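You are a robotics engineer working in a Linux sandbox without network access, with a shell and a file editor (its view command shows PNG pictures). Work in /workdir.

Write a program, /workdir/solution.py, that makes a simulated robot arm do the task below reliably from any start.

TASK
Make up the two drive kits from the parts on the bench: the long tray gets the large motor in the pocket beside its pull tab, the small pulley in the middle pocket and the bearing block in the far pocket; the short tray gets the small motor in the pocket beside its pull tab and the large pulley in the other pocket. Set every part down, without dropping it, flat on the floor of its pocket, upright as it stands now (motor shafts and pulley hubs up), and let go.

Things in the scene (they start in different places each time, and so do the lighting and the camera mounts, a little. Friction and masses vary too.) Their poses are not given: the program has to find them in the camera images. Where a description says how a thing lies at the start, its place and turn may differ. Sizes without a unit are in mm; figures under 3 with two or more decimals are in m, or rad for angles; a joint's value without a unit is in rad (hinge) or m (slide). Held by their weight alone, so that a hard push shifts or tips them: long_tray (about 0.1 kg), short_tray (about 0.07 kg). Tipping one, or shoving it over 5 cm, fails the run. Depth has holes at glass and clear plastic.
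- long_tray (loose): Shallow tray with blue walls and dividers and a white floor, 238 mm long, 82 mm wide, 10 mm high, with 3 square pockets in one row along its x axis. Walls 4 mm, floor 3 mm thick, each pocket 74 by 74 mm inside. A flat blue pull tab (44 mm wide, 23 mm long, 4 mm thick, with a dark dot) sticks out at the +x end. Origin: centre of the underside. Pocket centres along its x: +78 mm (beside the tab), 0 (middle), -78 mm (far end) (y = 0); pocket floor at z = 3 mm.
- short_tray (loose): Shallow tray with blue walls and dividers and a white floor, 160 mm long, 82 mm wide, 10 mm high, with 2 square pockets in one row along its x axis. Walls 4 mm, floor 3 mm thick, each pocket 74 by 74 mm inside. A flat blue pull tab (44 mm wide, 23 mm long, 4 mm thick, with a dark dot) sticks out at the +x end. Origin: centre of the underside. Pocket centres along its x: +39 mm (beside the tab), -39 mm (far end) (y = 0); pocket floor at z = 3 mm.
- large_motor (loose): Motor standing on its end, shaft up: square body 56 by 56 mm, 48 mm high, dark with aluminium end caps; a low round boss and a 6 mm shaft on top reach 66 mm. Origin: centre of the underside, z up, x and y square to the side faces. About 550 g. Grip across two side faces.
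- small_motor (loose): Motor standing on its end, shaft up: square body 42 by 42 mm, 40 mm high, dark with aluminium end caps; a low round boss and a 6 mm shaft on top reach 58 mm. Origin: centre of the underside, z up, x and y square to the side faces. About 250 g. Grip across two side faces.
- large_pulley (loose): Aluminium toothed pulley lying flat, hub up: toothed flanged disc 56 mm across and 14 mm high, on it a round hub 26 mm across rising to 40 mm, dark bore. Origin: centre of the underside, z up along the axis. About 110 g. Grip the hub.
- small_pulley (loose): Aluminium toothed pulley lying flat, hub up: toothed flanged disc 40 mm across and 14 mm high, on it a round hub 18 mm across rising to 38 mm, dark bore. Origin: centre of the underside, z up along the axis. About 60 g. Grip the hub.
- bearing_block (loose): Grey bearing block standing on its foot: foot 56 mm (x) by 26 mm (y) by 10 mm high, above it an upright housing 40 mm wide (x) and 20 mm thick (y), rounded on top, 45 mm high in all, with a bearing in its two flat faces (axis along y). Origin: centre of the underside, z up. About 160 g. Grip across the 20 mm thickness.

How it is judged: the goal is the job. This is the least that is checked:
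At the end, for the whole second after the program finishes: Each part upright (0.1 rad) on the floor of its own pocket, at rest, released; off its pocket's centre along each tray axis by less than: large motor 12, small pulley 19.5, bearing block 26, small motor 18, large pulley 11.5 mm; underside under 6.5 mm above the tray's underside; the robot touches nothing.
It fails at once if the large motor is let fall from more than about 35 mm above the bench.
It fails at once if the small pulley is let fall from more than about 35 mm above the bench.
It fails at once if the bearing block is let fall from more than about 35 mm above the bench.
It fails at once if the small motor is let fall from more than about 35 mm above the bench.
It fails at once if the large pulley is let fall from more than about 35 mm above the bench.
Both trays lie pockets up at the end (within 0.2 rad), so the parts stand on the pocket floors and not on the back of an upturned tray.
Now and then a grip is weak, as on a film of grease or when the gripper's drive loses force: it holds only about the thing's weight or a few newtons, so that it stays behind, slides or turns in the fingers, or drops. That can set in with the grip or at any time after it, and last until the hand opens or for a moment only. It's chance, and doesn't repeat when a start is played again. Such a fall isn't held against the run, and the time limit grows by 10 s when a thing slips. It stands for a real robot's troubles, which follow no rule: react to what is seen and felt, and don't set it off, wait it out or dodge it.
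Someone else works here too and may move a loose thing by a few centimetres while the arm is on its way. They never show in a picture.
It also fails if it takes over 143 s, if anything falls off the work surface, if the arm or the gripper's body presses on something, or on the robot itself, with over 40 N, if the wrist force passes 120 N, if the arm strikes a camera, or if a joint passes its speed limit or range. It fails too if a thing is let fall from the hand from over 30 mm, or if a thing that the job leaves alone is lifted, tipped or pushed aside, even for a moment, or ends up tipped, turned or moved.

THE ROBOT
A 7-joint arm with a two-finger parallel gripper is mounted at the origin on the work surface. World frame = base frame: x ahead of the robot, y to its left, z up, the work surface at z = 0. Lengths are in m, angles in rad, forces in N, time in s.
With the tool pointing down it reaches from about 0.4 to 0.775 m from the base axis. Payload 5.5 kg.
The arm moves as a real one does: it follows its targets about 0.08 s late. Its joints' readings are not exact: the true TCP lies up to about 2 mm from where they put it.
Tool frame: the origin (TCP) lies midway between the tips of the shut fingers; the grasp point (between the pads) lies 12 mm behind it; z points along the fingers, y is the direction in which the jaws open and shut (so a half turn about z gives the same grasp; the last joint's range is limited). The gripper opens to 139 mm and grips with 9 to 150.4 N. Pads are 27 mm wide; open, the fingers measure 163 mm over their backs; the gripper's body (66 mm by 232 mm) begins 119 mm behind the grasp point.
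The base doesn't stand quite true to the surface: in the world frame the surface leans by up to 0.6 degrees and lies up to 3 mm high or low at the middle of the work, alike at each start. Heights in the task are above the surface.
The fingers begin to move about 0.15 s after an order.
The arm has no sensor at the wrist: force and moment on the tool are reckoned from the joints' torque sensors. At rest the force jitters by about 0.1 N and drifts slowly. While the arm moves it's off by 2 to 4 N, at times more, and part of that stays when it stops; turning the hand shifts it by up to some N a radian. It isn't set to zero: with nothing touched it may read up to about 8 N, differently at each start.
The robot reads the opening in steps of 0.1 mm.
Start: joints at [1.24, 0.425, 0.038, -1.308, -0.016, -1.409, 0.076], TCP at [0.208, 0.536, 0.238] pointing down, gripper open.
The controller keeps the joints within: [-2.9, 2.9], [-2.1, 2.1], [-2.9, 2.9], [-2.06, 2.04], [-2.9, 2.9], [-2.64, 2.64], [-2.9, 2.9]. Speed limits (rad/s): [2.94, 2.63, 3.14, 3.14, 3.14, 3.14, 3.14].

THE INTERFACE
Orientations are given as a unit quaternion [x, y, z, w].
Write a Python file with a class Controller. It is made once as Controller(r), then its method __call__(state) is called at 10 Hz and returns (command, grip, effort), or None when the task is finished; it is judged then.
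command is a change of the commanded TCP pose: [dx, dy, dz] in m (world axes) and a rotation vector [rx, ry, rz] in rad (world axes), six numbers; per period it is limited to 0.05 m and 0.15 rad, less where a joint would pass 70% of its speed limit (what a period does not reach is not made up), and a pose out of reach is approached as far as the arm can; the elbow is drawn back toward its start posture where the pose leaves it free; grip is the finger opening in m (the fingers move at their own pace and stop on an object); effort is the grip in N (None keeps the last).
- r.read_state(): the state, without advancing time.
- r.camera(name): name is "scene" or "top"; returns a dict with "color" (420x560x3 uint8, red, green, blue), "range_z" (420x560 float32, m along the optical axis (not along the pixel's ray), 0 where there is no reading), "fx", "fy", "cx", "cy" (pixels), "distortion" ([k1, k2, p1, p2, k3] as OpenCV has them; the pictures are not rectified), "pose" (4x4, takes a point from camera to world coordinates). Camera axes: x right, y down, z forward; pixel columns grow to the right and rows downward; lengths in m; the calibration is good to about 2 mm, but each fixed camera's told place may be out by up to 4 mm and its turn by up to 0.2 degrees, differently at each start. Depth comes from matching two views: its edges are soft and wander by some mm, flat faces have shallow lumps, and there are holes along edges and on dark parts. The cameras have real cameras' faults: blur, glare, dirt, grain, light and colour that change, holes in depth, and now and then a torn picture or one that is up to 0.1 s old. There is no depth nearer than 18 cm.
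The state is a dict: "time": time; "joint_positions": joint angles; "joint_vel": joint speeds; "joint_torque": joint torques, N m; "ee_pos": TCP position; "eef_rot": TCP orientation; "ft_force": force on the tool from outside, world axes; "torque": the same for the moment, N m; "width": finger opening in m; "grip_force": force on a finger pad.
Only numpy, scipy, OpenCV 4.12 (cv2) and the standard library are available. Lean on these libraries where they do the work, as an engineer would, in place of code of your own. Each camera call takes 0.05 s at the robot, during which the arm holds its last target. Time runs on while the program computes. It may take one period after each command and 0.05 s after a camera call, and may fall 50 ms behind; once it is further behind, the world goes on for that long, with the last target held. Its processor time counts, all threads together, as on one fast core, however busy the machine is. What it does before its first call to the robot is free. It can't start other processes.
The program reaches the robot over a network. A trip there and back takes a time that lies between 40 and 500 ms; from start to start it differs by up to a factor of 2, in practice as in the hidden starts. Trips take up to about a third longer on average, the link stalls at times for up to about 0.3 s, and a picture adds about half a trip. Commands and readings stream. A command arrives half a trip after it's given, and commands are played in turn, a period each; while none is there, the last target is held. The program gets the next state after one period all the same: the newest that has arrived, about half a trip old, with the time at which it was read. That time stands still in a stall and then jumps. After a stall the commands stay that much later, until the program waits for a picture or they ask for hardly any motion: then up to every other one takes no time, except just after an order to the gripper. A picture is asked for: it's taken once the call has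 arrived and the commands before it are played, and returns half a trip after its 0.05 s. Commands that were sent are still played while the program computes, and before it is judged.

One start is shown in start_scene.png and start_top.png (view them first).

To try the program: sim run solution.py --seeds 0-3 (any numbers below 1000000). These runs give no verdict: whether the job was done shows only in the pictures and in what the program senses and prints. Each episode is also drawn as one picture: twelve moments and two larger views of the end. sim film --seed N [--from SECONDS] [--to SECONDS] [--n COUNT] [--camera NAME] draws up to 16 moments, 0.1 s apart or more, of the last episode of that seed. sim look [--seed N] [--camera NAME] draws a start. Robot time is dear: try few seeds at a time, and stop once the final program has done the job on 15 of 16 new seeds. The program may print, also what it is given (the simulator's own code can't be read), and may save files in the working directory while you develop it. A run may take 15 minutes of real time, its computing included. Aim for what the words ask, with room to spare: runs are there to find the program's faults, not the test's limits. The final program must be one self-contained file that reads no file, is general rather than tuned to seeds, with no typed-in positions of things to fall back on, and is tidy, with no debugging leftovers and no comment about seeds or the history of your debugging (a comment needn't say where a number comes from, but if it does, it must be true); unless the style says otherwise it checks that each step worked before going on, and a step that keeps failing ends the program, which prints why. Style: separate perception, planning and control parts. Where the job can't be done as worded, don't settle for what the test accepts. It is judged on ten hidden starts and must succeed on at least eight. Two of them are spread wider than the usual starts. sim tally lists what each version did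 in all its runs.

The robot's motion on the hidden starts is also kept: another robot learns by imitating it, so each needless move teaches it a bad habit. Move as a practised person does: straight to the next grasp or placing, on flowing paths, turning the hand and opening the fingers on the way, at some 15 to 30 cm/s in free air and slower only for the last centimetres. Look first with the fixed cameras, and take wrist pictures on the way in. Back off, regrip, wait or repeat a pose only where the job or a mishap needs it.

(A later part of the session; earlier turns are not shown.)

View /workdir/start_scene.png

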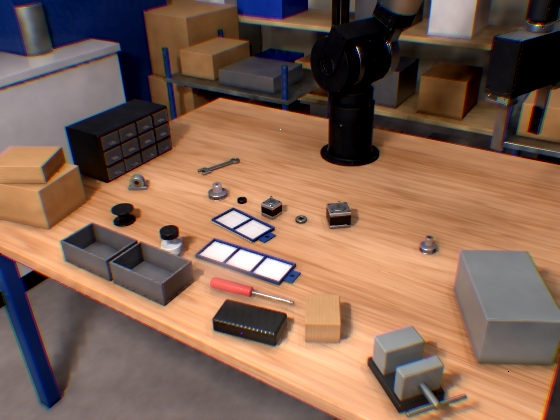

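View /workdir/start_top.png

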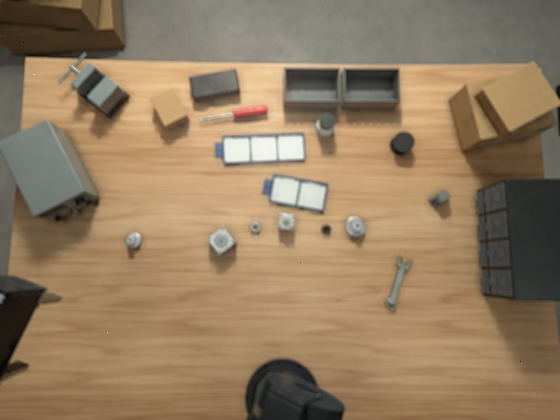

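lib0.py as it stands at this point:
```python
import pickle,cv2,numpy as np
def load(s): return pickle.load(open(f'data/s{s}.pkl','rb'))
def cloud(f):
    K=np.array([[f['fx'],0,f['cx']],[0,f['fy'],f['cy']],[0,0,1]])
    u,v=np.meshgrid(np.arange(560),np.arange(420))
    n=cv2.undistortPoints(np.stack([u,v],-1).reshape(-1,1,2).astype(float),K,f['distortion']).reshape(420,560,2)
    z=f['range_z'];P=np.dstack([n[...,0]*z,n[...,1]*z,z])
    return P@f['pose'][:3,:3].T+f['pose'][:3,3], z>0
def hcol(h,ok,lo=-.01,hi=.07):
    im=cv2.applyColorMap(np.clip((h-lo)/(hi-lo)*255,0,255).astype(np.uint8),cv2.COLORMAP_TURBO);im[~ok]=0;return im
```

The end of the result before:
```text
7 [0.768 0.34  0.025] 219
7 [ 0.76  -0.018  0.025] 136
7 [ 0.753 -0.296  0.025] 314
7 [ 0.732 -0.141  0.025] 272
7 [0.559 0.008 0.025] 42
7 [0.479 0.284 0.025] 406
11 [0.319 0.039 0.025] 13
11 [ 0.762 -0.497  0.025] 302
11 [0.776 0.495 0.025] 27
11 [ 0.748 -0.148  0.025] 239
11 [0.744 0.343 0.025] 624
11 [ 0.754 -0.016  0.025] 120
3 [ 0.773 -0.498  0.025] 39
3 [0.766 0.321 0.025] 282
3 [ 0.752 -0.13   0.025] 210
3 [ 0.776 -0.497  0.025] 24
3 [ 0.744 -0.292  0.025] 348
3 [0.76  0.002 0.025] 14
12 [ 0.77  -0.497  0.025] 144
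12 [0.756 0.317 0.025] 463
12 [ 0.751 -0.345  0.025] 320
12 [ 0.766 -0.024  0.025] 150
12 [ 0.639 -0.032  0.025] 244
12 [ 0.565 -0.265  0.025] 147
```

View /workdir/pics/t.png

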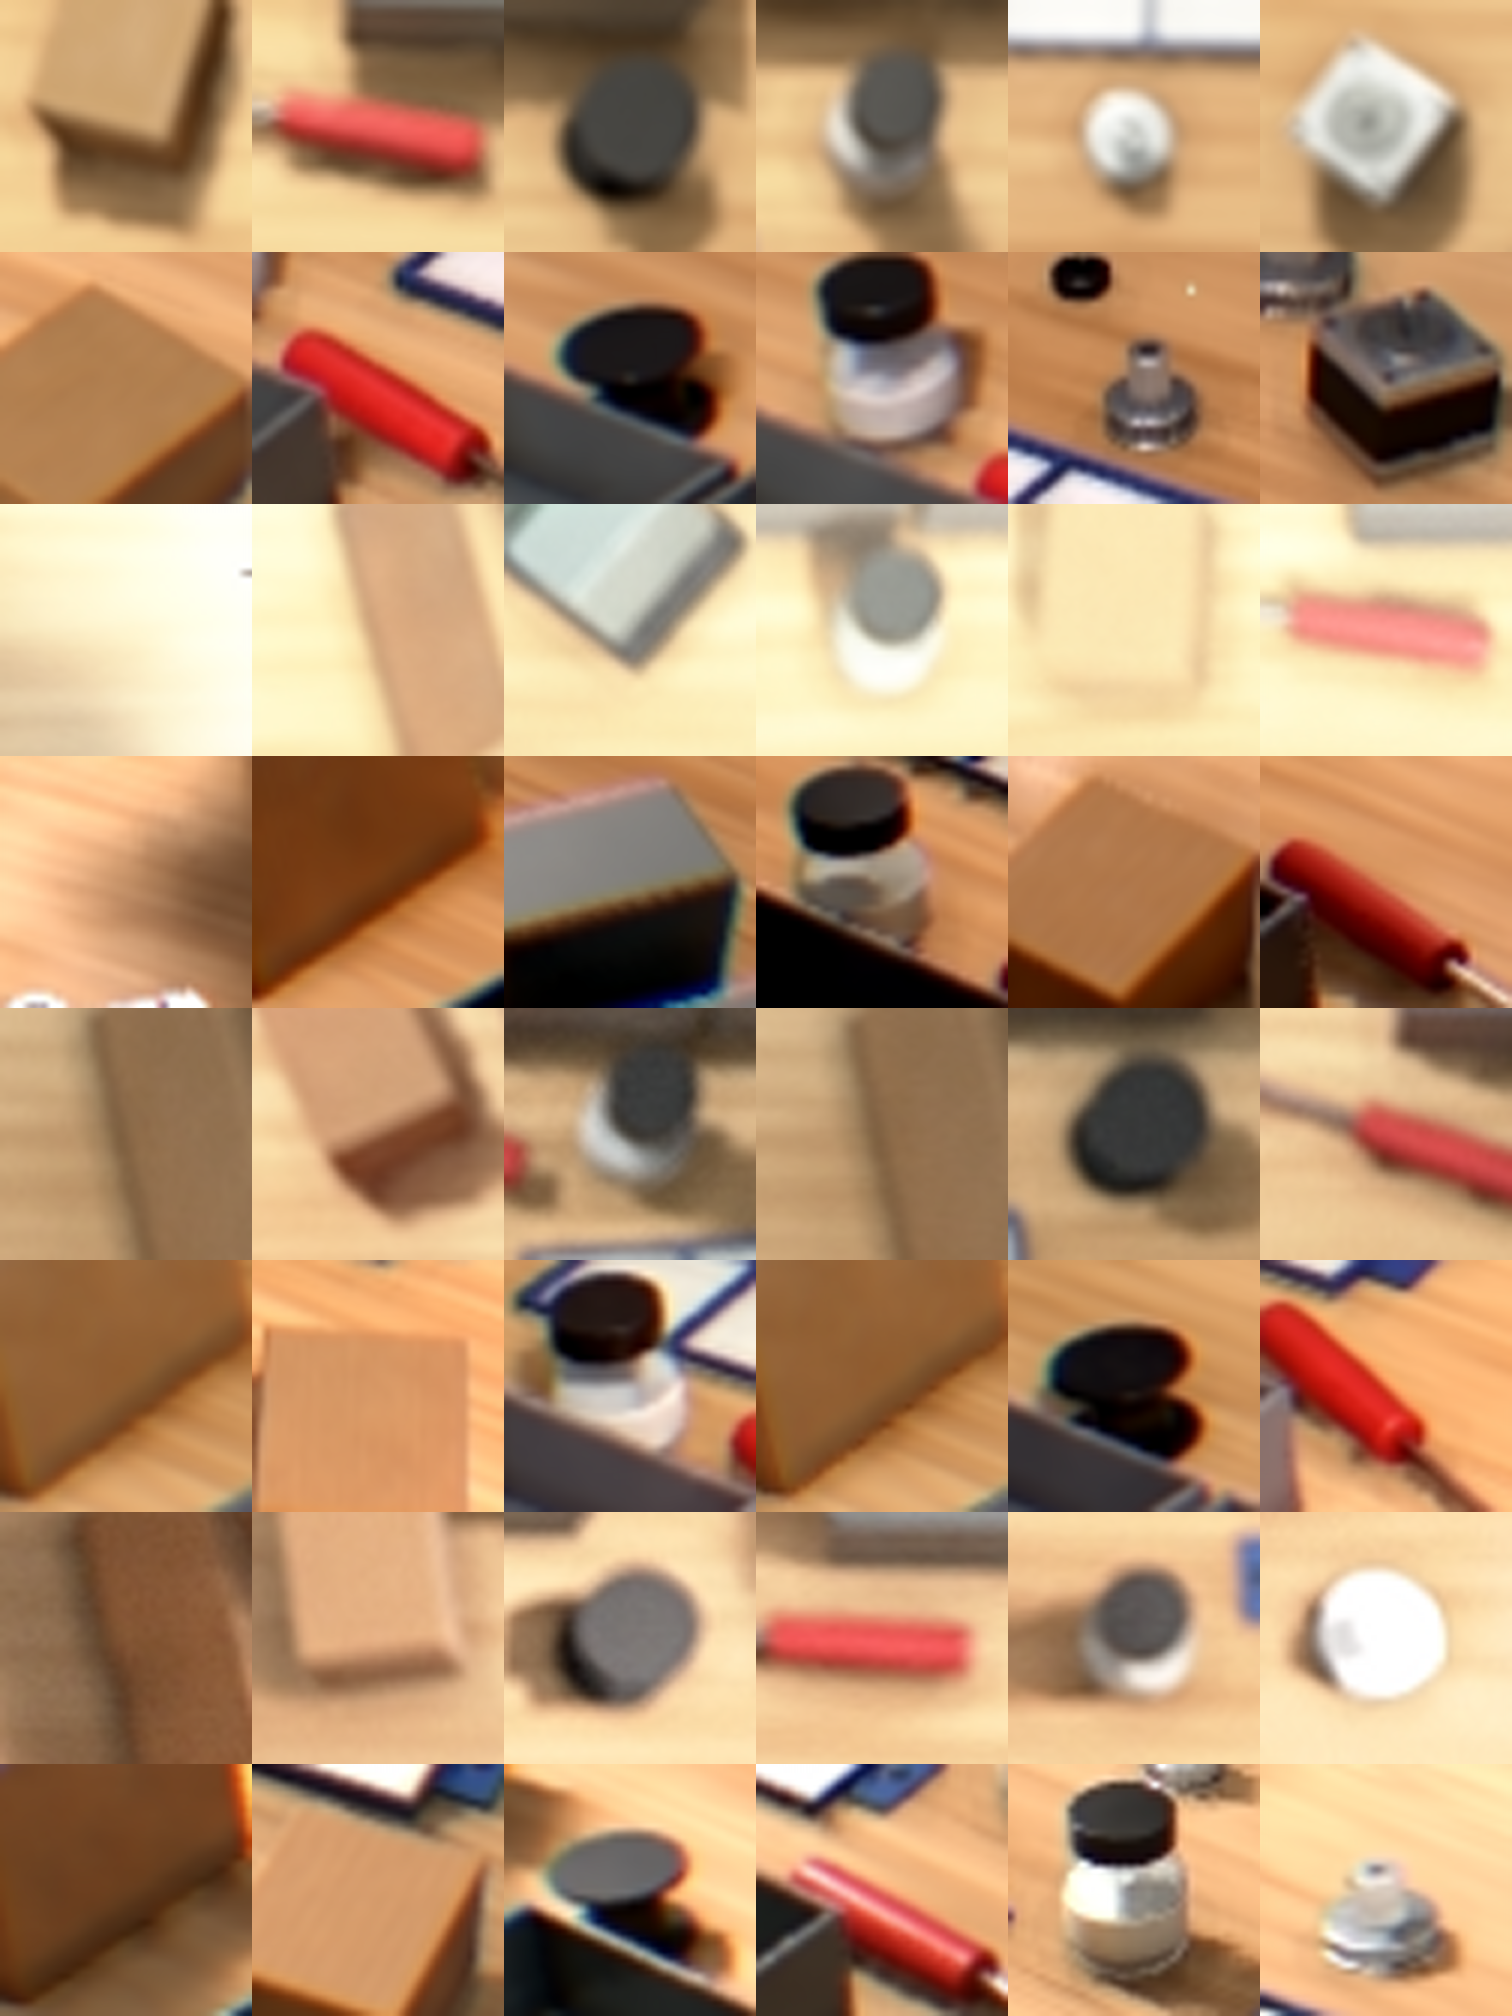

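```bash
cd /workdir; mkdir -p src; cat > src/a_head.py <<'E'
"""Make up two drive kits: put two motors, two pulleys and a bearing block into their tray pockets.

The file has four parts: the shapes of the things, perception, planning and control.
Lengths are in m, angles in rad.  A "pose" is (x, y, yaw); a "height" is measured from the bench.
"""
import itertools
from collections import deque
from dataclasses import dataclass

import cv2
import numpy as np
from scipy import ndimage, optimize
from scipy.spatial.transform import Rotation

cv2.setNumThreads(1)


# ======================================================================================
# Shapes
# ======================================================================================

WOOD, METAL, DARK, GREY = (200, 150, 100), (190, 190, 190), (35, 35, 35), (115, 120, 120)


@dataclass(frozen=True)
class Solid:
    """A box, or a cylinder along the coordinate `axis` that fills the box."""
    centre: tuple
    half: tuple
    colour: tuple
    axis: int = None


def block(size_x, size_y, bottom, top, colour):
    return Solid((0, 0, (bottom + top) / 2), (size_x / 2, size_y / 2, (top - bottom) / 2), colour)


def disc(diameter, bottom, top, colour):
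    return Solid((0, 0, (bottom + top) / 2), (diameter / 2, diameter / 2, (top - bottom) / 2), colour, 2)


def motor(side, height):
    cap = 0.16 * height
    return (block(side, side, 0, cap, METAL), block(side, side, cap, height - cap, DARK),
            block(side, side, height - cap, height, METAL), disc(0.6 * side, height, height + 0.002, GREY))


def pulley(flange, hub, height):
    return disc(flange, 0, 0.014, METAL), disc(hub, 0.014, height, METAL)


@dataclass(frozen=True)
class Tray:
    name: str
    pockets: int

    PITCH, WIDTH, FLOOR, RIM, TAB = 0.078, 0.082, 0.003, 0.010, (0.023, 0.044)

    @property
    def length(self):
        return self.pockets * self.PITCH + 0.004

    def pocket_centre(self, pose, index):
        """Bench position of a pocket; pockets are counted from the pull tab."""
        return pose[:2] + turn(pose[2]) @ [((self.pockets - 1) / 2 - index) * self.PITCH, 0]


@dataclass(frozen=True)
class Part:
    name: str
    solids: tuple
    size: tuple        # overall extent along its x, y and z
    period: float      # turn about z after which it looks the same; 0 if it is round
    grip_width: float
    grip_height: float  # height of the finger tips over its underside when it is held
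    effort: float
    mass: float
    tray: Tray
    pocket: int


LONG_TRAY, SHORT_TRAY = Tray("long tray", 3), Tray("short tray", 2)
TRAYS = (LONG_TRAY, SHORT_TRAY)
BEARING_SOLIDS = (block(0.056, 0.026, 0, 0.010, GREY), block(0.040, 0.020, 0.010, 0.025, GREY),
                  Solid((0, 0, 0.025), (0.020, 0.010, 0.020), GREY, 1))
PARTS = (
    Part("large motor", motor(0.056, 0.048), (0.056, 0.056, 0.066), np.pi / 2, 0.056, 0.019, 60, 0.55, LONG_TRAY, 0),
    Part("small pulley", pulley(0.040, 0.018, 0.038), (0.040, 0.040, 0.038), 0, 0.018, 0.020, 30, 0.06, LONG_TRAY, 1),
    Part("bearing block", BEARING_SOLIDS, (0.056, 0.026, 0.045), np.pi, 0.020, 0.018, 35, 0.16, LONG_TRAY, 2),
    Part("small motor", motor(0.042, 0.040), (0.042, 0.042, 0.058), np.pi / 2, 0.042, 0.017, 45, 0.25, SHORT_TRAY, 0),
    Part("large pulley", pulley(0.056, 0.026, 0.040), (0.056, 0.056, 0.040), 0, 0.026, 0.020, 35, 0.11, SHORT_TRAY, 1),
)


def turn(yaw):
    c, s = np.cos(yaw), np.sin(yaw)
    return np.array([[c, -s], [s, c]])


def wrap(angle, period=2 * np.pi):
    return (angle + period / 2) % period - period / 2


E
cat > src/b_perc.py <<'E'
# ======================================================================================
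# Perception
# ======================================================================================

WORK_AREA = np.array([[0.22, -0.62], [0.86, 0.62]])
WORK_CENTRE = np.array([0.55, 0.0])


def blur(image, sigma):
    return cv2.GaussianBlur(image, (0, 0), sigma)


def grow(mask, radius):
    kernel = cv2.getStructuringElement(cv2.MORPH_ELLIPSE, (2 * radius + 1, 2 * radius + 1))
    return cv2.dilate(mask.astype(np.uint8), kernel) > 0


def sample(image, pixels, interpolation=cv2.INTER_LINEAR, outside=0.0):
    """Image values at a 2-D array of (column, row) positions."""
    return cv2.remap(image, np.ascontiguousarray(pixels, np.float32), None, interpolation, borderValue=outside)


def correlate(images, templates):
    return cv2.matchTemplate(np.dstack(images).astype(np.float32), np.dstack(templates).astype(np.float32), cv2.TM_CCORR)


def grid(low, high, step):
    """Regular lattice of bench points, indexed [along x, along y]."""
    axes = [np.arange(a, b + step / 2, step) for a, b in zip(low, high)]
    return np.stack(np.meshgrid(*axes, indexing="ij"), -1)


def at_height(xy, height):
    xy = np.asarray(xy, float)
    return np.concatenate([xy, np.full(xy.shape[:-1] + (1,), height)], -1)


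class Camera:
    """Geometry of a fixed camera, levelled on the bench so that z is the height above it."""

    def __init__(self, frames):
        first = frames[0]
        self.matrix = np.array([[first["fx"], 0, first["cx"]], [0, first["fy"], first["cy"]], [0, 0, 1]])
        self.distortion = np.asarray(first["distortion"], float)
        rows, columns = first["range_z"].shape
        pixels = grid((0, 0), (rows - 1, columns - 1), 1.0)[..., ::-1].reshape(-1, 1, 2)
        flat = cv2.undistortPoints(pixels.astype(np.float32), self.matrix, self.distortion)
        self.rays = np.dstack([flat.reshape(rows, columns, 2), np.ones((rows, columns), np.float32)])
        self.rotation, self.origin = np.array(first["pose"][:3, :3]), np.array(first["pose"][:3, 3])
        self.plane = self._fit_bench(frames)
        lean = Rotation.from_rotvec([-self.plane[1], self.plane[0], 0]).as_matrix()
        self.origin = lean @ (self.origin - [*WORK_CENTRE, self.plane[2]]) + [*WORK_CENTRE, 0]
        self.rotation = lean @ self.rotation

    def _fit_bench(self, frames):
        """Slopes along x and y and height at the work centre, in the robot's frame."""
        points = np.concatenate([(self.rays[::3, ::3] * f["range_z"][::3, ::3, None]).reshape(-1, 3) for f in frames])
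        points = points @ self.rotation.T + self.origin
        points = points[np.all(np.abs(points - [*WORK_CENTRE, 0]) < [0.3, 0.45, 0.025], axis=1)]
        terms = at_height(points[:, :2] - WORK_CENTRE, 1.0)
        plane = np.array([0, 0, np.median(points[:, 2])])
        for band in (0.012, 0.007, 0.006, 0.006):
            near = np.abs(terms @ plane - points[:, 2]) < band
            plane = np.linalg.lstsq(terms[near], points[near, 2], rcond=None)[0]
        return plane

    def project(self, points):
        local = (np.asarray(points, float) - self.origin) @ self.rotation
        x, y = local[..., 0] / local[..., 2], local[..., 1] / local[..., 2]
        k1, k2, p1, p2, k3 = self.distortion
        r2 = x * x + y * y
        radial = 1 + r2 * (k1 + r2 * (k2 + r2 * k3))
        bent = np.stack([x * radial + 2 * p1 * x * y + p2 * (r2 + 2 * x * x),
                         y * radial + 2 * p2 * x * y + p1 * (r2 + 2 * y * y)], -1)
        return bent * self.matrix[[0, 1], [0, 1]] + self.matrix[:2, 2]

    def move(self, shift, yaw=0.0, lift=0.0):
        """Correct the camera's pose: a turn about the work centre, a shift along the bench, a change of height."""
        self.origin = np.append(turn(yaw) @ (self.origin[:2] - WORK_CENTRE) + WORK_CENTRE + shift, self.origin[2] + lift)
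        self.rotation = Rotation.from_rotvec([0, 0, yaw]).as_matrix() @ self.rotation


def edge_field(colour, knee):
    """Edge direction as a double-angle vector whose length saturates, so that contrast hardly matters."""
    brightness = colour.mean(axis=2)
    channels = (np.log(brightness + 25), 2.0 * (colour[..., 0] - colour[..., 2]) / (2 * brightness + 25))
    field = 0
    for channel in channels:
        channel = blur(channel, 0.6)
        gx, gy = cv2.Scharr(channel, -1, 1, 0, scale=1 / 32), cv2.Scharr(channel, -1, 0, 1, scale=1 / 32)
        field = field + np.dstack([gx * gx - gy * gy, 2 * gx * gy])
    power = np.hypot(field[..., 0], field[..., 1]) + 1e-12
    strength = np.sqrt(power)
    if knee is None:
        knee = 0.01 + 3 * np.median(strength)
    return field * (strength / (strength + knee) / power)[..., None]


class View:
    """One or more frames of a camera, merged into a colour picture and a height per pixel."""

    def __init__(self, camera, frames):
        self.camera = camera
        colours = [f["color"].astype(np.float32) for f in frames]
        if len(colours) == 3:
            a, b, c = colours
            colours = [np.maximum(np.minimum(a, b), np.minimum(np.maximum(a, b), c))]
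        self.colour = sum(colours) / len(colours)
        count = sum((f["range_z"] > 0).astype(np.float32) for f in frames)
        self.depth = sum(f["range_z"] for f in frames) / np.maximum(count, 1)
        self.valid = count > 0
        descent = camera.rays @ camera.rotation[2].astype(np.float32)
        self.height = np.where(self.valid, np.float32(camera.origin[2]) + descent * self.depth, np.float32(0))

    def points(self):
        return (self.camera.rays * self.depth[..., None]) @ self.camera.rotation.T + self.camera.origin

    def hidden(self, window, above):
        """Pixels of a window that show something higher than `above`, or lie in a wide hole in the depth."""
        tall = cv2.medianBlur(np.ascontiguousarray(self.height[window]), 3) > above
        holes = cv2.erode((~self.valid[window]).astype(np.uint8), np.ones((7, 7), np.uint8))
        return grow(tall, 3) | grow(holes, 5)


def render(solids, camera, window, position, rotation, fineness=2):
    """Ray-cast a shape: its nominal colour picture and its height picture in a pixel window."""
    rays = camera.rays[window]
    shape = rays.shape[:2]
    rays = cv2.resize(rays, None, fx=fineness, fy=fineness, interpolation=cv2.INTER_LINEAR)
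    fine_shape = rays.shape[:2]
    rays = rays.reshape(-1, 3).T
    direction = (rotation.T @ camera.rotation).astype(np.float32) @ rays + np.float32(1e-9)
    eye = rotation.T @ (camera.origin - position)
    nearest = np.full(rays.shape[1], np.inf, np.float32)
    colour = np.tile(np.float32(WOOD), (rays.shape[1], 1))
    for solid in solids:
        start, half = (eye - solid.centre).astype(np.float32)[:, None], np.float32(solid.half)[:, None]
        middle, span = -start / direction, np.abs(half / direction)
        enter, leave = middle - span, middle + span
        if solid.axis is not None:
            i, j = [k for k in range(3) if k != solid.axis]
            square = direction[i] ** 2 + direction[j] ** 2
            closest = -(start[i] * direction[i] + start[j] * direction[j]) / square
            miss = (start[i] * direction[j] - start[j] * direction[i]) ** 2 / square
            chord = np.sqrt(np.maximum(half[i] ** 2 - miss, 0) / square)
            enter[i] = enter[j] = closest - chord
            leave[i] = leave[j] = closest + chord
        distance = enter.max(axis=0)
        hit = np.flatnonzero((distance < leave.min(axis=0)) & (distance < nearest))
        nearest[hit] = distance[hit]
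        colour[hit] = np.float32([0.6, 0.75, 1.0])[enter[:, hit].argmax(axis=0), None] * np.float32(solid.colour)
    covered = np.isfinite(nearest)
    height = np.where(covered, camera.origin[2] + (camera.rotation[2] @ rays) * np.where(covered, nearest, 0), 0)
    layers = np.column_stack([colour, height]).astype(np.float32).reshape(*fine_shape, 4)
    layers = cv2.resize(layers, shape[::-1], interpolation=cv2.INTER_AREA)
    return layers[..., :3], np.ascontiguousarray(layers[..., 3])


class PartMatcher:
    """Compares renderings of a part with one view, for all positions within `reach` of `centre`."""

    DEPTH_BLUR, COLOUR_BLUR, MARGIN = 1.9, 0.7, 5

    def __init__(self, view, part, centre, reach, floor=0.0):
        self.view, self.part, self.centre, self.floor = view, part, np.array(centre[:2]), floor
        camera = view.camera
        radius = np.hypot(*part.size[:2]) / 2 if part.period else part.size[0] / 2
        ring = radius * np.array([turn(a)[0] for a in np.arange(12) * np.pi / 6])
        outline = camera.project([at_height(self.centre + ring, floor + z) for z in (0, part.size[2])]).reshape(-1, 2)
        low, high = np.floor(outline.min(0)).astype(int) - self.MARGIN, np.ceil(outline.max(0)).astype(int) + self.MARGIN
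        self.anchor = camera.project(at_height(self.centre, 0.025))
        corners = self.centre + reach * np.array([[1, 1], [1, -1], [-1, 1], [-1, -1]])
        pad = np.ceil(np.abs(camera.project(at_height(corners, 0.025)) - self.anchor).max(0)).astype(int) + 2
        limit = np.array(view.height.shape[::-1])
        outer_low, outer_high = np.maximum(low - pad, 0), np.minimum(high + pad, limit)
        self.usable = bool(np.all(low >= 0) and np.all(high <= limit))
        if not self.usable:
            return
        self.window = np.s_[low[1]:high[1], low[0]:high[0]]
        self.zero = low - outer_low
        outer = np.s_[outer_low[1]:outer_high[1], outer_low[0]:outer_high[0]]
        self.clear = ~view.hidden(outer, part.size[2] + 0.02)
        self.edges = edge_field(view.colour[outer], None) * self.clear[..., None]
        self.edge_energy = (self.edges ** 2).sum(axis=2)
        self.known = self.clear & view.valid[outer]
        self.height = view.height[outer] * self.known

    def maps(self, yaw, offsets):
        """Edge agreement, relative height misfit and visible share, for each offset from the centre."""
        rotation = Rotation.from_rotvec([0, 0, yaw]).as_matrix()
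        colour, height = render(self.part.solids, self.view.camera, self.window, at_height(self.centre, self.floor), rotation)
        edges = edge_field(blur(colour, self.COLOUR_BLUR), 0.05)
        energy = (edges ** 2).sum(axis=2)
        body = height > 0.002 + self.floor
        tight, wide = grow(body, 2), grow(body, 3)
        height = blur(np.maximum(height, np.float32(self.floor)), self.DEPTH_BLUR) * wide
        model_energy = correlate([self.clear], [energy])
        agreement = correlate([self.edges], [edges]) / np.sqrt(
            np.maximum(model_energy, 0.3 * energy.sum()) * np.maximum(correlate([self.edge_energy], [tight]), 1e-3))
        volume = np.maximum(correlate([self.known], [height ** 2]), 1e-9)
        misfit = (correlate([self.height ** 2, self.height], [wide, -2 * height]) + volume) / volume
        pixels = self.view.camera.project(at_height(self.centre + offsets, 0.025)) - self.anchor + self.zero
        return (sample(agreement, pixels, cv2.INTER_LANCZOS4), sample(np.clip(misfit, 0, 1), pixels, outside=1.0),
                sample(model_energy / energy.sum(), pixels))


@dataclass
class Match:
    pose: np.ndarray
    score: float
    seen: float    # share of the thing that the best camera could see


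def visibility_weight(share):
    return np.clip((share - 0.35) / 0.4, 0, 1)


def match_part(views, part, centre, yaws, reach, step, depth_weight=1.0, floor=0.0):
    """Best pose of a part within `reach` of `centre`, judged by all views that see it."""
    matchers = [m for m in (PartMatcher(v, part, centre, reach, floor) for v in views) if m.usable]
    if not matchers:
        return Match(np.array([*centre[:2], 0.0]), -1.0, 0.0)
    offsets = grid((-reach, -reach), (reach, reach), step)
    results = []
    for yaw in yaws:
        agreement, misfit, share = np.array([m.maps(yaw, offsets) for m in matchers]).swapaxes(0, 1)
        weight = visibility_weight(share)
        score = (weight * (agreement - depth_weight * misfit)).sum(0) / np.maximum(weight.sum(0), 1)
        best = np.unravel_index(score.argmax(), score.shape)
        results.append(Match(np.append(centre[:2] + offsets[best], yaw), float(score[best]), float(share.max(0)[best])))
    k = int(np.argmax([r.score for r in results]))
    if 0 < k < len(results) - 1:
        before, here, after = (r.score for r in results[k - 1:k + 2])
        results[k].pose[2] += (yaws[1] - yaws[0]) * (after - before) / (2 * (2 * here - before - after) + 1e-9)
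    return results[k]


def search_part(views, part, centre, reach, floor=0.0):
    yaws = np.arange(0, part.period - 1e-6, np.pi / 10) if part.period else [0.0]
    return match_part(views, part, np.asarray(centre), yaws, reach, 0.002, floor=floor)


def refine_part(views, part, pose, reach=0.005, floor=0.0):
    yaws = pose[2] + np.array([-0.2, -0.1, 0, 0.1, 0.2]) if part.period else [0.0]
    return match_part(views, part, pose, yaws, reach, 0.0004, 0.5, floor)


def find_blobs(view):
    """Centres of the free-standing humps on the bench that are about as big as a part."""
    weight = blur(view.valid.astype(np.float32), 1.0)
    height = blur(view.height, 1.0) / np.maximum(weight, 1e-3)
    smooth = blur(height, 1.5)
    points = view.points()
    inside = view.valid & np.all((points[..., :2] > WORK_AREA[0]) & (points[..., :2] < WORK_AREA[1]), axis=2)
    peaks = inside & (smooth == cv2.dilate(smooth, np.ones((9, 9), np.uint8))) & (smooth > 0.014) & (smooth < 0.062)
    centres = []
    for row, column in sorted(np.argwhere(peaks).tolist(), key=lambda p: -smooth[p[0], p[1]]):
        window = np.s_[max(row - 24, 0):row + 25, max(column - 24, 0):column + 25]
        labels, _ = ndimage.label(height[window] > 0.65 * smooth[row, column])
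        label = labels[row - window[0].start, column - window[1].start]
        cap = points[window][(labels == label) & view.valid[window], :2]
        if label == 0 or len(cap) < 6 or height[window][labels == label].max() > 0.07:
            continue
        centre = cap.mean(axis=0)
        if np.linalg.norm(cap - centre, axis=1).max() > 0.048:
            centre = points[row, column, :2]
            if len(cap) > 800:
                continue
        if all(np.linalg.norm(centre - c) > 0.018 for c in centres):
            centres.append(centre)
    return centres


class TrayMatcher:
    """Finds a tray by its dark walls and its blue, in a view warped onto the bench."""

    def __init__(self, view, low, high, step):
        self.low, self.step = np.asarray(low), step
        pixels = view.camera.project(at_height(grid(low, high, step), 0.0065))
        first = np.maximum(np.floor(pixels.min((0, 1))).astype(int) - 8, 0)
        last = np.maximum(np.ceil(pixels.max((0, 1))).astype(int) + 8, first + 1)
        window = np.s_[first[1]:last[1], first[0]:last[0]]
        pixels = pixels - first
        colour = sample(blur(view.colour[window], 0.6), pixels)
        self.clear = sample((~view.hidden(window, 0.022)).astype(np.float32), pixels)
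        warm = colour[..., 0] + colour[..., 1]
        size = 2 * round(0.011 / step) + 1
        closed = cv2.morphologyEx(warm, cv2.MORPH_CLOSE, cv2.getStructuringElement(cv2.MORPH_ELLIPSE, (size, size)))
        self.ridge = np.sqrt(np.maximum(closed - warm, 0) / (closed + 20)) * self.clear
        self.blue = (colour[..., 2] - colour[..., 0]) / (colour[..., 2] + colour[..., 0] + 20)

    @staticmethod
    def wall_points(tray):
        end, side = tray.pockets * tray.PITCH / 2, tray.PITCH / 2
        along, across = np.arange(-end, end, 0.002), np.arange(-side, side, 0.002)
        walls = [np.column_stack([along, np.full_like(along, y)]) for y in (-side, side)]
        walls += [np.column_stack([np.full_like(across, x), across]) for x in np.linspace(-end, end, tray.pockets + 1)]
        return np.concatenate(walls)

    def values(self, image, local_points, pose):
        cells = (local_points @ turn(pose[2]).T + pose[:2] - self.low) / self.step
        return sample(image, cells[None, :, ::-1])[0]

    def search(self, tray, yaws, taken=None):
        """Best pose up to a half turn.  `taken` is a tray, with its pose, that this one cannot overlap."""
        ridge = blur(self.ridge, 0.003 / self.step)
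        if taken:
            other, pose = taken
            local = (grid(self.low, self.low + self.step * (np.array(ridge.shape) - 1), self.step) - pose[:2]) @ turn(pose[2])
            ridge = ridge * np.any(np.abs(local) > [other.length / 2 + 0.003, other.WIDTH / 2 + 0.003], axis=2)
        best = (-np.inf, None)
        for yaw in yaws:
            half = np.ceil(np.abs(turn(yaw)) @ [tray.length / 2 + 0.012, tray.WIDTH / 2 + 0.012] / self.step).astype(int)
            local = grid(-half, half, 1.0) * self.step @ turn(yaw)
            x = np.abs(local[..., 0])
            end = tray.pockets * tray.PITCH / 2
            beyond = np.maximum(x - end, np.abs(local[..., 1]) - tray.PITCH / 2)
            to_wall = np.where(beyond > 0, beyond, np.minimum(-beyond, np.abs(wrap(x - end, tray.PITCH))))
            walls, near = np.exp(-0.5 * (to_wall / 0.004) ** 2), beyond < 0.012
            template = (walls - walls[near].mean()) * near / walls.sum()
            score = correlate([ridge], [template])
            cell = np.unravel_index(score.argmax(), score.shape)
            if score[cell] > best[0]:
                best = (score[cell], np.append(self.low + (cell + half) * self.step, yaw))
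        return best[1]

    def refine(self, tray, pose):
        """Centre the walls on the dark lines.  The score is the share of visible wall that shows as a line."""
        walls, ridge, scale = self.wall_points(tray), blur(self.ridge, 0.002 / self.step), np.array([0.003, 0.003, 0.03])
        fit = optimize.minimize(lambda d: -self.values(ridge, walls, pose + d * scale).mean(), np.zeros(3), method="Nelder-Mead",
                                options={"initial_simplex": np.vstack([np.zeros(3), np.eye(3)]), "xatol": 0.03, "fatol": 1.0})
        pose = pose + fit.x * scale
        clear = self.values(self.clear, walls, pose) > 0.9
        if not clear.any():
            return Match(pose, 0.0, 0.0)
        beside = np.mean([self.values(ridge, walls + d, pose) for d in ([0.01, 0.01], [-0.01, -0.01])], axis=0)
        shows = self.values(ridge, walls, pose) > 1.25 * beside + 0.02
        return Match(pose, float(shows[clear].mean()), float(clear.mean()))

    def tab_first(self, tray, pose):
        """The pose, turned by half a turn if the blue pull tab is at the other end."""
        tab = grid((tray.length / 2 + 0.005, -0.016), (tray.length / 2 + 0.019, 0.016), 0.002).reshape(-1, 2)
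        ahead, behind = (self.values(self.blue, side * tab, pose).mean() for side in (1, -1))
        return np.append(pose[:2], wrap(pose[2] + (np.pi if behind > ahead else 0)))


def track_tray(view, tray, pose, reach):
    """Look for a tray within `reach` of where it was; with no reach, only polish the pose."""
    swing = np.arange(-0.42, 0.43, 0.07) if reach else [0.0]
    half = np.max([np.abs(turn(pose[2] + a)) @ [tray.length / 2 + 0.025, tray.WIDTH / 2 + 0.025] for a in swing], 0) + reach
    matcher = TrayMatcher(view, pose[:2] - half, pose[:2] + half, 0.0025 if reach else 0.002)
    return matcher.refine(tray, matcher.search(tray, pose[2] + swing) if reach else pose)


def find_trays(view):
    matcher = TrayMatcher(view, *WORK_AREA, 0.003)
    found, taken = {}, None
    for tray in TRAYS:
        match = matcher.refine(tray, matcher.search(tray, np.arange(0, np.pi, 0.08), taken))
        match.pose = matcher.tab_first(tray, match.pose)
        found[tray], taken = match, (tray, match.pose)
    return found


E
cat > build.sh <<'E'
cat src/*.py > solution.py
E
sh build.sh
cat > t1.py <<'E'
from lib0 import load
from solution import *
import time,sys
np.set_printoptions(precision=1,suppress=True,linewidth=200)
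ims=[]
for s in range(16):
    d=load(s);t0=time.process_time()
    cams={n:Camera(d[n]) for n in('top','scene')};V={n:View(cams[n],d[n]) for n in cams};t1=time.process_time()
    tr=find_trays(V['top']);t2=time.process_time()
    out=[]
    for t,m in tr.items():
        a=track_tray(V['top'],t,m.pose,0);b=track_tray(V['scene'],t,m.pose,.03)
        out.append(b.pose-a.pose);print(s,t.name,a.pose*[1e3,1e3,57.3],(b.pose-a.pose)*[1e3,1e3,57.3],'%.2f %.2f %.2f %.2f'%(a.score,a.seen,b.score,b.seen))
    cams['scene'].move(-np.mean(out,0)[:2]);t3=time.process_time()
    B=find_blobs(V['top']);t4=time.process_time()
    M=[[search_part(list(V.values()),p,c,.012) for p in PARTS] for c in B]
    S=np.array([[m.score for m in r] for r in M]);t5=time.process_time()
    ri,ci=optimize.linear_sum_assignment(-S)
    print('  n',len(B),'times',np.diff([t0,t1,t2,t3,t4,t5])*1e3)
    for i,j in sorted(zip(ri,ci),key=lambda x:x[1]):
        m=M[i][j];a=refine_part([V['top']],PARTS[j],m.pose);b=refine_part([V['scene']],PARTS[j],m.pose,.007)
        print('   %14s'%PARTS[j].name,a.pose*[1e3,1e3,57.3],'d',(b.pose-a.pose)*[1e3,1e3,57.3],'S %.2f other blob %.2f other part %.2f | %.2f %.2f'%(m.score,np.delete(S[:,j],i).max(),np.delete(S[i],j).max(),a.score,b.score))
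E
OMP_NUM_THREADS=1 python3 t1.py
```

```text
0 long tray [ 662.5 -138.5   87.2] [-4.8  3.3 -0.2] 0.88 1.00 0.98 0.83
0 short tray [634.3 146.1  93.5] [-5.8  2.4  0.1] 0.85 1.00 0.95 1.00
  n 15 times [ 105.5  148.8   63.3   34.6 2408.4]
      large motor [ 440.3 -117.7   73.2] d [-4.4 -3.2  1.6] S 0.74 other blob 0.21 other part 0.07 | 0.89 0.69
     small pulley [430.4  84.5   0. ] d [-4.  -4.8  0. ] S 0.66 other blob 0.15 other part 0.33 | 0.86 0.65
    bearing block [617.6 352.9  42.7] d [-2.  -2.4 -5.6] S 0.63 other blob 0.41 other part 0.29 | 0.76 0.62
      small motor [368.  340.8  50.7] d [-4.4 -5.2 -1.5] S 0.59 other blob 0.43 other part 0.17 | 0.72 0.63
     large pulley [ 499.8 -336.6    0. ] d [-2.4 -5.2  0. ] S 0.74 other blob 0.33 other part 0.41 | 0.91 0.65
1 long tray [ 648.2 -131.    95. ] [ 7.2 -5.2 -0.1] 0.94 1.00 0.98 0.86
1 short tray [646.8 124.1 100.8] [ 6.9 -4.9  0.1] 0.91 1.00 0.97 1.00
  n 16 times [  69.7  102.3   41.2   18.5 2212.3]
      large motor [555.7 304.1  35.5] d [-3.6  0.  -0.5] S 0.76 other blob 0.29 other part -0.12 | 0.80 0.77
     small pulley [524.7 -97.7   0. ] d [-4.  -2.8  0. ] S 0.69 other blob 0.35 other part 0.36 | 0.88 0.72
    bearing block [ 409.9 -427.5  -11.5] d [-2.  -2.8  6.5] S 0.72 other blob 0.33 other part 0.33 | 0.84 0.75
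      small motor [359.9 269.4  18.8] d [-4.8 -1.6  1.5] S 0.67 other blob 0.44 other part 0.20 | 0.79 0.65
     large pulley [ 433.3 -179.7    0. ] d [-2.  -2.8  0. ] S 0.75 other blob 0.36 other part 0.35 | 0.90 0.73
2 long tray [676.8 142.2  99.7] [-0.   7.5  0.1] 0.93 1.00 0.96 1.00
2 short tray [558. -86.  81.] [-0.3  8.7 -0.2] 0.89 1.00 0.99 1.00
  n 15 times [  62.5  119.9   41.7   18.5 2078.1]
      large motor [526.4 117.5  37.7] d [-1.2 -1.2 -2.4] S 0.71 other blob 0.28 other part -0.00 | 0.79 0.68
     small pulley [ 474.7 -222.9    0. ] d [-1.6 -2.4  0. ] S 0.70 other blob 0.26 other part 0.23 | 0.82 0.70
    bearing block [439.2  86.3  23. ] d [-2.  -1.6 -0. ] S 0.15 other blob 0.30 other part -0.29 | 0.84 0.04
      small motor [ 522.  -332.3   10.1] d [-0.8 -0.4  2.4] S 0.63 other blob 0.40 other part 0.09 | 0.73 0.70
     large pulley [396.1 355.6   0. ] d [-0.8 -2.8  0. ] S 0.68 other blob 0.23 other part 0.30 | 0.77 0.70
3 long tray [636.  153.6  92. ] [5.  4.5 0.2] 0.95 1.00 0.98 1.00
3 short tray [ 659.8 -161.5   95.1] [ 5.5  2.6 -0.1] 0.93 1.00 0.99 0.82
  n 19 times [  67.2  105.3   43.8   17.8 2729.8]
      large motor [ 536.6 -104.1   73.3] d [-3.2 -3.2 -0.1] S 0.76 other blob 0.20 other part 0.06 | 0.79 0.79
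     small pulley [416.7 441.4   0. ] d [-8.8  1.2  0. ] S 0.54 other blob 0.15 other part 0.22 | 0.68 0.71
    bearing block [ 461.1 -462.1   66.7] d [-4.8 -5.6 -8.3] S 0.65 other blob 0.38 other part 0.21 | 0.80 0.73
      small motor [ 387.5 -197.7   57.8] d [-5.6 -2.8  1.2] S 0.70 other blob 0.21 other part 0.17 | 0.79 0.72
     large pulley [491.4 261.7   0. ] d [-3.6  0.   0. ] S 0.69 other blob 0.22 other part 0.38 | 0.75 0.73
4 long tray [642.  92.  90.] [3.  1.4 0. ] 0.86 1.00 0.98 1.00
4 short tray [ 646.  -240.7   90. ] [3.5 0.4 0.4] 0.89 1.00 0.99 0.90
  n 11 times [  64.4  107.4   43.9   18.  1600.4]
      large motor [538.4 127.8  -8.5] d [-4.4 -2.   2.7] S 0.72 other blob 0.25 other part -0.02 | 0.86 0.75
     small pulley [ 355.4 -233.2    0. ] d [ 0. -2.  0.] S 0.52 other blob 0.26 other part 0.26 | 0.79 0.37
    bearing block [455.6 -27.1  79.9] d [-1.6 -0.4  1.4] S 0.65 other blob 0.35 other part 0.29 | 0.82 0.65
      small motor [585.1 397.5  75.8] d [-6.8 -0.8  1.9] S 0.69 other blob 0.29 other part 0.25 | 0.87 0.74
     large pulley [ 520.5 -303.5    0. ] d [-0.4 -4.8  0. ] S 0.63 other blob 0.27 other part 0.35 | 0.82 0.57
5 long tray [ 673.  -155.2   98.3] [ 3.9 -2.8  0. ] 0.93 1.00 0.97 0.85
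5 short tray [654.5 121.2  79. ] [ 2.4 -1.   0.1] 0.91 1.00 0.96 1.00
  n 14 times [  80.6  147.8   64.6   21.4 2294.7]
      large motor [ 539.6 -336.2   37. ] d [-2.  -6.8  1.4] S 0.72 other blob 0.24 other part 0.06 | 0.86 0.77
     small pulley [402.5 226.1   0. ] d [-7.6 -4.4  0. ] S 0.61 other blob -0.07 other part 0.24 | 0.85 0.70
    bearing block [583.2 307.6 105.2] d [-3.6  1.2  1.1] S 0.67 other blob 0.32 other part 0.31 | 0.75 0.70
      small motor [ 534.6 -211.2   14. ] d [-2.8 -5.6  0.3] S 0.70 other blob 0.40 other part 0.24 | 0.80 0.77
     large pulley [461.7 136.3   0. ] d [-6.8 -2.8  0. ] S 0.68 other blob 0.31 other part 0.40 | 0.84 0.71
6 long tray [529.9  34.9  91.3] [ 7.4  1.5 -0.1] 0.93 1.00 0.99 1.00
6 short tray [674.  -9.  90.] [ 8.   1.3 -1.1] 0.89 1.00 0.99 1.00
  n 16 times [  64.   100.8   41.2   16.1 2193.7]
      large motor [ 503.6 -451.1   61.5] d [-1.6 -1.6 -3.4] S 0.67 other blob 0.21 other part 0.03 | 0.81 0.67
     small pulley [345.4 258.9   0. ] d [-1.6 -0.4  0. ] S 0.59 other blob 0.17 other part 0.12 | 0.82 0.48
    bearing block [ 437.6 -216.3  130.7] d [-1.2 -0.8  3. ] S 0.68 other blob 0.36 other part 0.20 | 0.83 0.67
      small motor [425.9 -18.   -1.6] d [-3.2 -0.8 -0.5] S 0.71 other blob 0.38 other part 0.12 | 0.83 0.67
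     large pulley [506.3 449.7   0. ] d [-2.8 -1.6  0. ] S 0.73 other blob 0.20 other part 0.36 | 0.80 0.73
7 long tray [641.   40.9  90. ] [3.5 3.9 0.1] 0.91 1.00 0.99 1.00
7 short tray [ 557. -202.   90.] [-0.2  4.3  0.1] 0.88 1.00 0.99 1.00
  n 15 times [  74.6  129.2   40.1   16.2 2112.6]
      large motor [480.3 287.9  57. ] d [-2.8 -0.8 -1.9] S 0.77 other blob 0.28 other part 0.10 | 0.81 0.80
     small pulley [558.1   9.3   0. ] d [-4.  -0.8  0. ] S 0.72 other blob 0.13 other part 0.26 | 0.82 0.80
    bearing block [ 440.5 -248.2   66. ] d [-3.6 -0.4  2.3] S 0.76 other blob 0.35 other part 0.33 | 0.84 0.80
      small motor [ 409.5 -339.8   58. ] d [-7.2 -2.  -1. ] S 0.65 other blob 0.29 other part 0.18 | 0.80 0.66
     large pulley [399.2 199.9   0. ] d [-3.6 -0.4  0. ] S 0.71 other blob 0.33 other part 0.35 | 0.82 0.72
8 long tray [563.3 -39.2  87.5] [1.3 0.4 0.1] 0.92 1.00 0.97 1.00
8 short tray [676.5 240.3  92.3] [0.8 0.2 1. ] 0.90 1.00 1.00 0.95
  n 15 times [  75.5  114.6   40.9   16.7 2028.7]
      large motor [ 387.3 -317.    37.5] d [-2.4 -1.2  5.6] S 0.59 other blob 0.21 other part -0.12 | 0.76 0.53
     small pulley [480.1 421.2   0. ] d [-3.6 -0.8  0. ] S 0.65 other blob 0.30 other part 0.31 | 0.86 0.53
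    bearing block [ 368.4 -233.5   26.6] d [3.6 6.8 3.2] S 0.54 other blob 0.28 other part 0.14 | 0.68 0.65
      small motor [423.2  91.4  79.5] d [-7.6 -3.6 -1.7] S 0.61 other blob 0.37 other part 0.18 | 0.83 0.64
     large pulley [488.4 198.4   0. ] d [-1.6  0.   0. ] S 0.66 other blob 0.31 other part 0.30 | 0.85 0.57
9 long tray [654.9 -62.2  99. ] [-7.   2.3  0.1] 0.91 1.00 0.96 0.87
9 short tray [680.6 223.4  80.8] [-6.8  1.7 -0.2] 0.88 1.00 0.98 1.00
  n 15 times [  62.    95.1   42.7   16.7 2044.8]
      large motor [572.2 245.9  49.4] d [-4.  -2.  -1.2] S 0.59 other blob 0.21 other part -0.19 | 0.61 0.72
     small pulley [452.4 241.3   0. ] d [-5.6 -4.4  0. ] S 0.48 other blob 0.18 other part 0.05 | 0.69 0.62
    bearing block [464.7  67.9   8. ] d [-3.6 -3.6 -1.1] S 0.63 other blob 0.35 other part 0.31 | 0.77 0.73
      small motor [ 462.4 -179.6   16.8] d [-3.2 -7.2  2. ] S 0.66 other blob 0.38 other part 0.09 | 0.71 0.77
     large pulley [ 459.6 -318.8    0. ] d [-2.8 -7.6  0. ] S 0.63 other blob 0.31 other part 0.35 | 0.83 0.65
10 long tray [654.6 149.9  85.7] [6.  7.6 0.1] 0.93 1.00 0.99 1.00
10 short tray [ 605.3 -168.7   94. ] [6.  8.6 0.1] 0.88 1.00 0.97 1.00
  n 16 times [  67.4  123.7   47.4   17.3 2284.8]
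      large motor [526.3 -11.7  72. ] d [-2.  -1.2  0.4] S 0.79 other blob 0.35 other part 0.07 | 0.91 0.72
     small pulley [ 473.4 -238.5    0. ] d [-2.8 -2.8  0. ] S 0.74 other blob 0.16 other part 0.35 | 0.87 0.73
    bearing block [522.8 316.7  43.3] d [-2.  -2.8 -0.8] S 0.67 other blob 0.34 other part 0.28 | 0.84 0.74
      small motor [ 535.8 -292.2   51.1] d [ 0.8  0.  -1.8] S 0.75 other blob 0.44 other part 0.20 | 0.85 0.71
     large pulley [450.2 104.    0. ] d [-1.2 -2.   0. ] S 0.77 other blob 0.35 other part 0.34 | 0.85 0.76
11 long tray [574.8 147.4  83.9] [9.8 0.9 0.1] 0.98 1.00 0.97 1.00
11 short tray [ 601.1 -200.8   89.2] [10.4  0.   0.7] 0.95 1.00 0.99 1.00
  n 18 times [  61.4  101.5   44.7   19.2 2631.3]
      large motor [457.5 142.8  56.2] d [-4.4  0.  -1. ] S 0.72 other blob 0.22 other part -0.01 | 0.76 0.74
     small pulley [ 424.1 -101.     0. ] d [-0.4  0.8  0. ] S 0.38 other blob 0.18 other part 0.06 | 0.50 0.49
    bearing block [ 480.7 -299.1    3.2] d [2.  1.6 9. ] S 0.52 other blob 0.33 other part 0.20 | 0.61 0.61
      small motor [ 402.1 -175.8   -1.5] d [-1.2 -0.8  1.4] S 0.60 other blob 0.37 other part 0.04 | 0.54 0.70
     large pulley [499.4 373.    0. ] d [-1.6  0.8  0. ] S 0.64 other blob 0.20 other part 0.33 | 0.72 0.63
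12 long tray [660.8 172.5  98.5] [3.8 0.2 0.4] 0.93 1.00 0.98 0.99
12 short tray [ 678.8 -185.4   93.2] [ 5.1 -2.   0.3] 0.95 1.00 0.98 1.00
  n 18 times [  64.   109.7   46.7   19.3 2781. ]
      large motor [441.1 488.4  15.5] d [-6.   0.  -3.2] S 0.64 other blob 0.29 other part 0.03 | 0.86 0.57
     small pulley [ 516.2 -102.4    0. ] d [-5.6 -2.   0. ] S 0.48 other blob 0.14 other part 0.10 | 0.74 0.51
    bearing block [504.4 116.4  -1.6] d [-4.  -1.2  2.1] S 0.65 other blob 0.38 other part 0.28 | 0.75 0.64
      small motor [528.1 231.9  19.7] d [-4.   2.   4.5] S 0.69 other blob 0.25 other part 0.24 | 0.82 0.74
     large pulley [ 569.7 -265.     0. ] d [-2.4  0.4  0. ] S 0.69 other blob 0.28 other part 0.38 | 0.77 0.68
13 long tray [ 673.1 -232.   101.3] [-0.7  1.5  0.1] 0.92 1.00 0.98 0.82
13 short tray [675.2  62.   81. ] [-1.4  1.4  0.3] 0.90 1.00 0.99 1.00
  n 16 times [  65.9  106.2   43.4   17.3 2660.1]
      large motor [ 396.3 -281.8   45.3] d [-2.8 -1.2 -5.7] S 0.62 other blob 0.29 other part 0.08 | 0.81 0.62
     small pulley [390.6 203.5   0. ] d [-5.2 -1.2  0. ] S 0.67 other blob 0.15 other part 0.38 | 0.77 0.72
    bearing block [ 501.6 -200.4   38.7] d [-5.2 -0.8 -5.4] S 0.64 other blob 0.37 other part 0.22 | 0.81 0.69
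      small motor [442.4  21.8  13.4] d [-1.2 -2.8 -1. ] S 0.73 other blob 0.38 other part 0.21 | 0.78 0.77
     large pulley [617.3 354.9   0. ] d [-1.6 -0.8  0. ] S 0.74 other blob 0.38 other part 0.37 | 0.81 0.75
14 long tray [608.5 155.   79.3] [ 7.   0.2 -0. ] 0.92 1.00 1.00 0.93
14 short tray [ 665.  -158.5   79.2] [ 6.1 -0.1 -0.4] 0.88 1.00 1.00 0.85
  n 13 times [  62.5  105.3   45.6   24.5 2206.1]
      large motor [484.3 -75.8  30. ] d [-1.2 -0.4  1.9] S 0.67 other blob 0.16 other part 0.05 | 0.75 0.72
     small pulley [ 385.1 -424.7    0. ] d [-7.2 -5.6  0. ] S 0.61 other blob 0.21 other part 0.32 | 0.80 0.63
    bearing block [430.5 399.3 145.4] d [-4.  -0.4 -0.6] S 0.67 other blob 0.32 other part 0.18 | 0.76 0.66
      small motor [ 542.6 -301.    45.2] d [-0.8  0.   4.1] S 0.66 other blob 0.25 other part 0.16 | 0.77 0.65
     large pulley [438.8 180.4   0. ] d [-1.6  0.4  0. ] S 0.71 other blob 0.32 other part 0.32 | 0.84 0.68
15 long tray [ 563.2 -139.1   96.2] [3.8 0.5 0.1] 0.80 1.00 0.99 1.00
15 short tray [670.6  91.6  96.8] [4.3 0.8 0.1] 0.90 1.00 1.00 1.00
  n 12 times [  68.7  101.    42.9   20.2 1928.9]
      large motor [478.1 281.4  35.9] d [-3.6  0.8  0.4] S 0.79 other blob 0.24 other part -0.01 | 0.84 0.80
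     small pulley [ 486.8 -350.     0. ] d [-5.2 -2.4  0. ] S 0.64 other blob -0.06 other part 0.25 | 0.81 0.63
    bearing block [421.4 -37.4 166.1] d [-3.2 -1.2  2.5] S 0.72 other blob 0.35 other part 0.26 | 0.79 0.75
      small motor [ 381.2 -241.    12.9] d [-2.  -2.8  7.6] S 0.58 other blob 0.37 other part 0.15 | 0.70 0.56
     large pulley [477.8 109.8   0. ] d [-4.  0.  0.] S 0.71 other blob 0.26 other part 0.36 | 0.83 0.71
```

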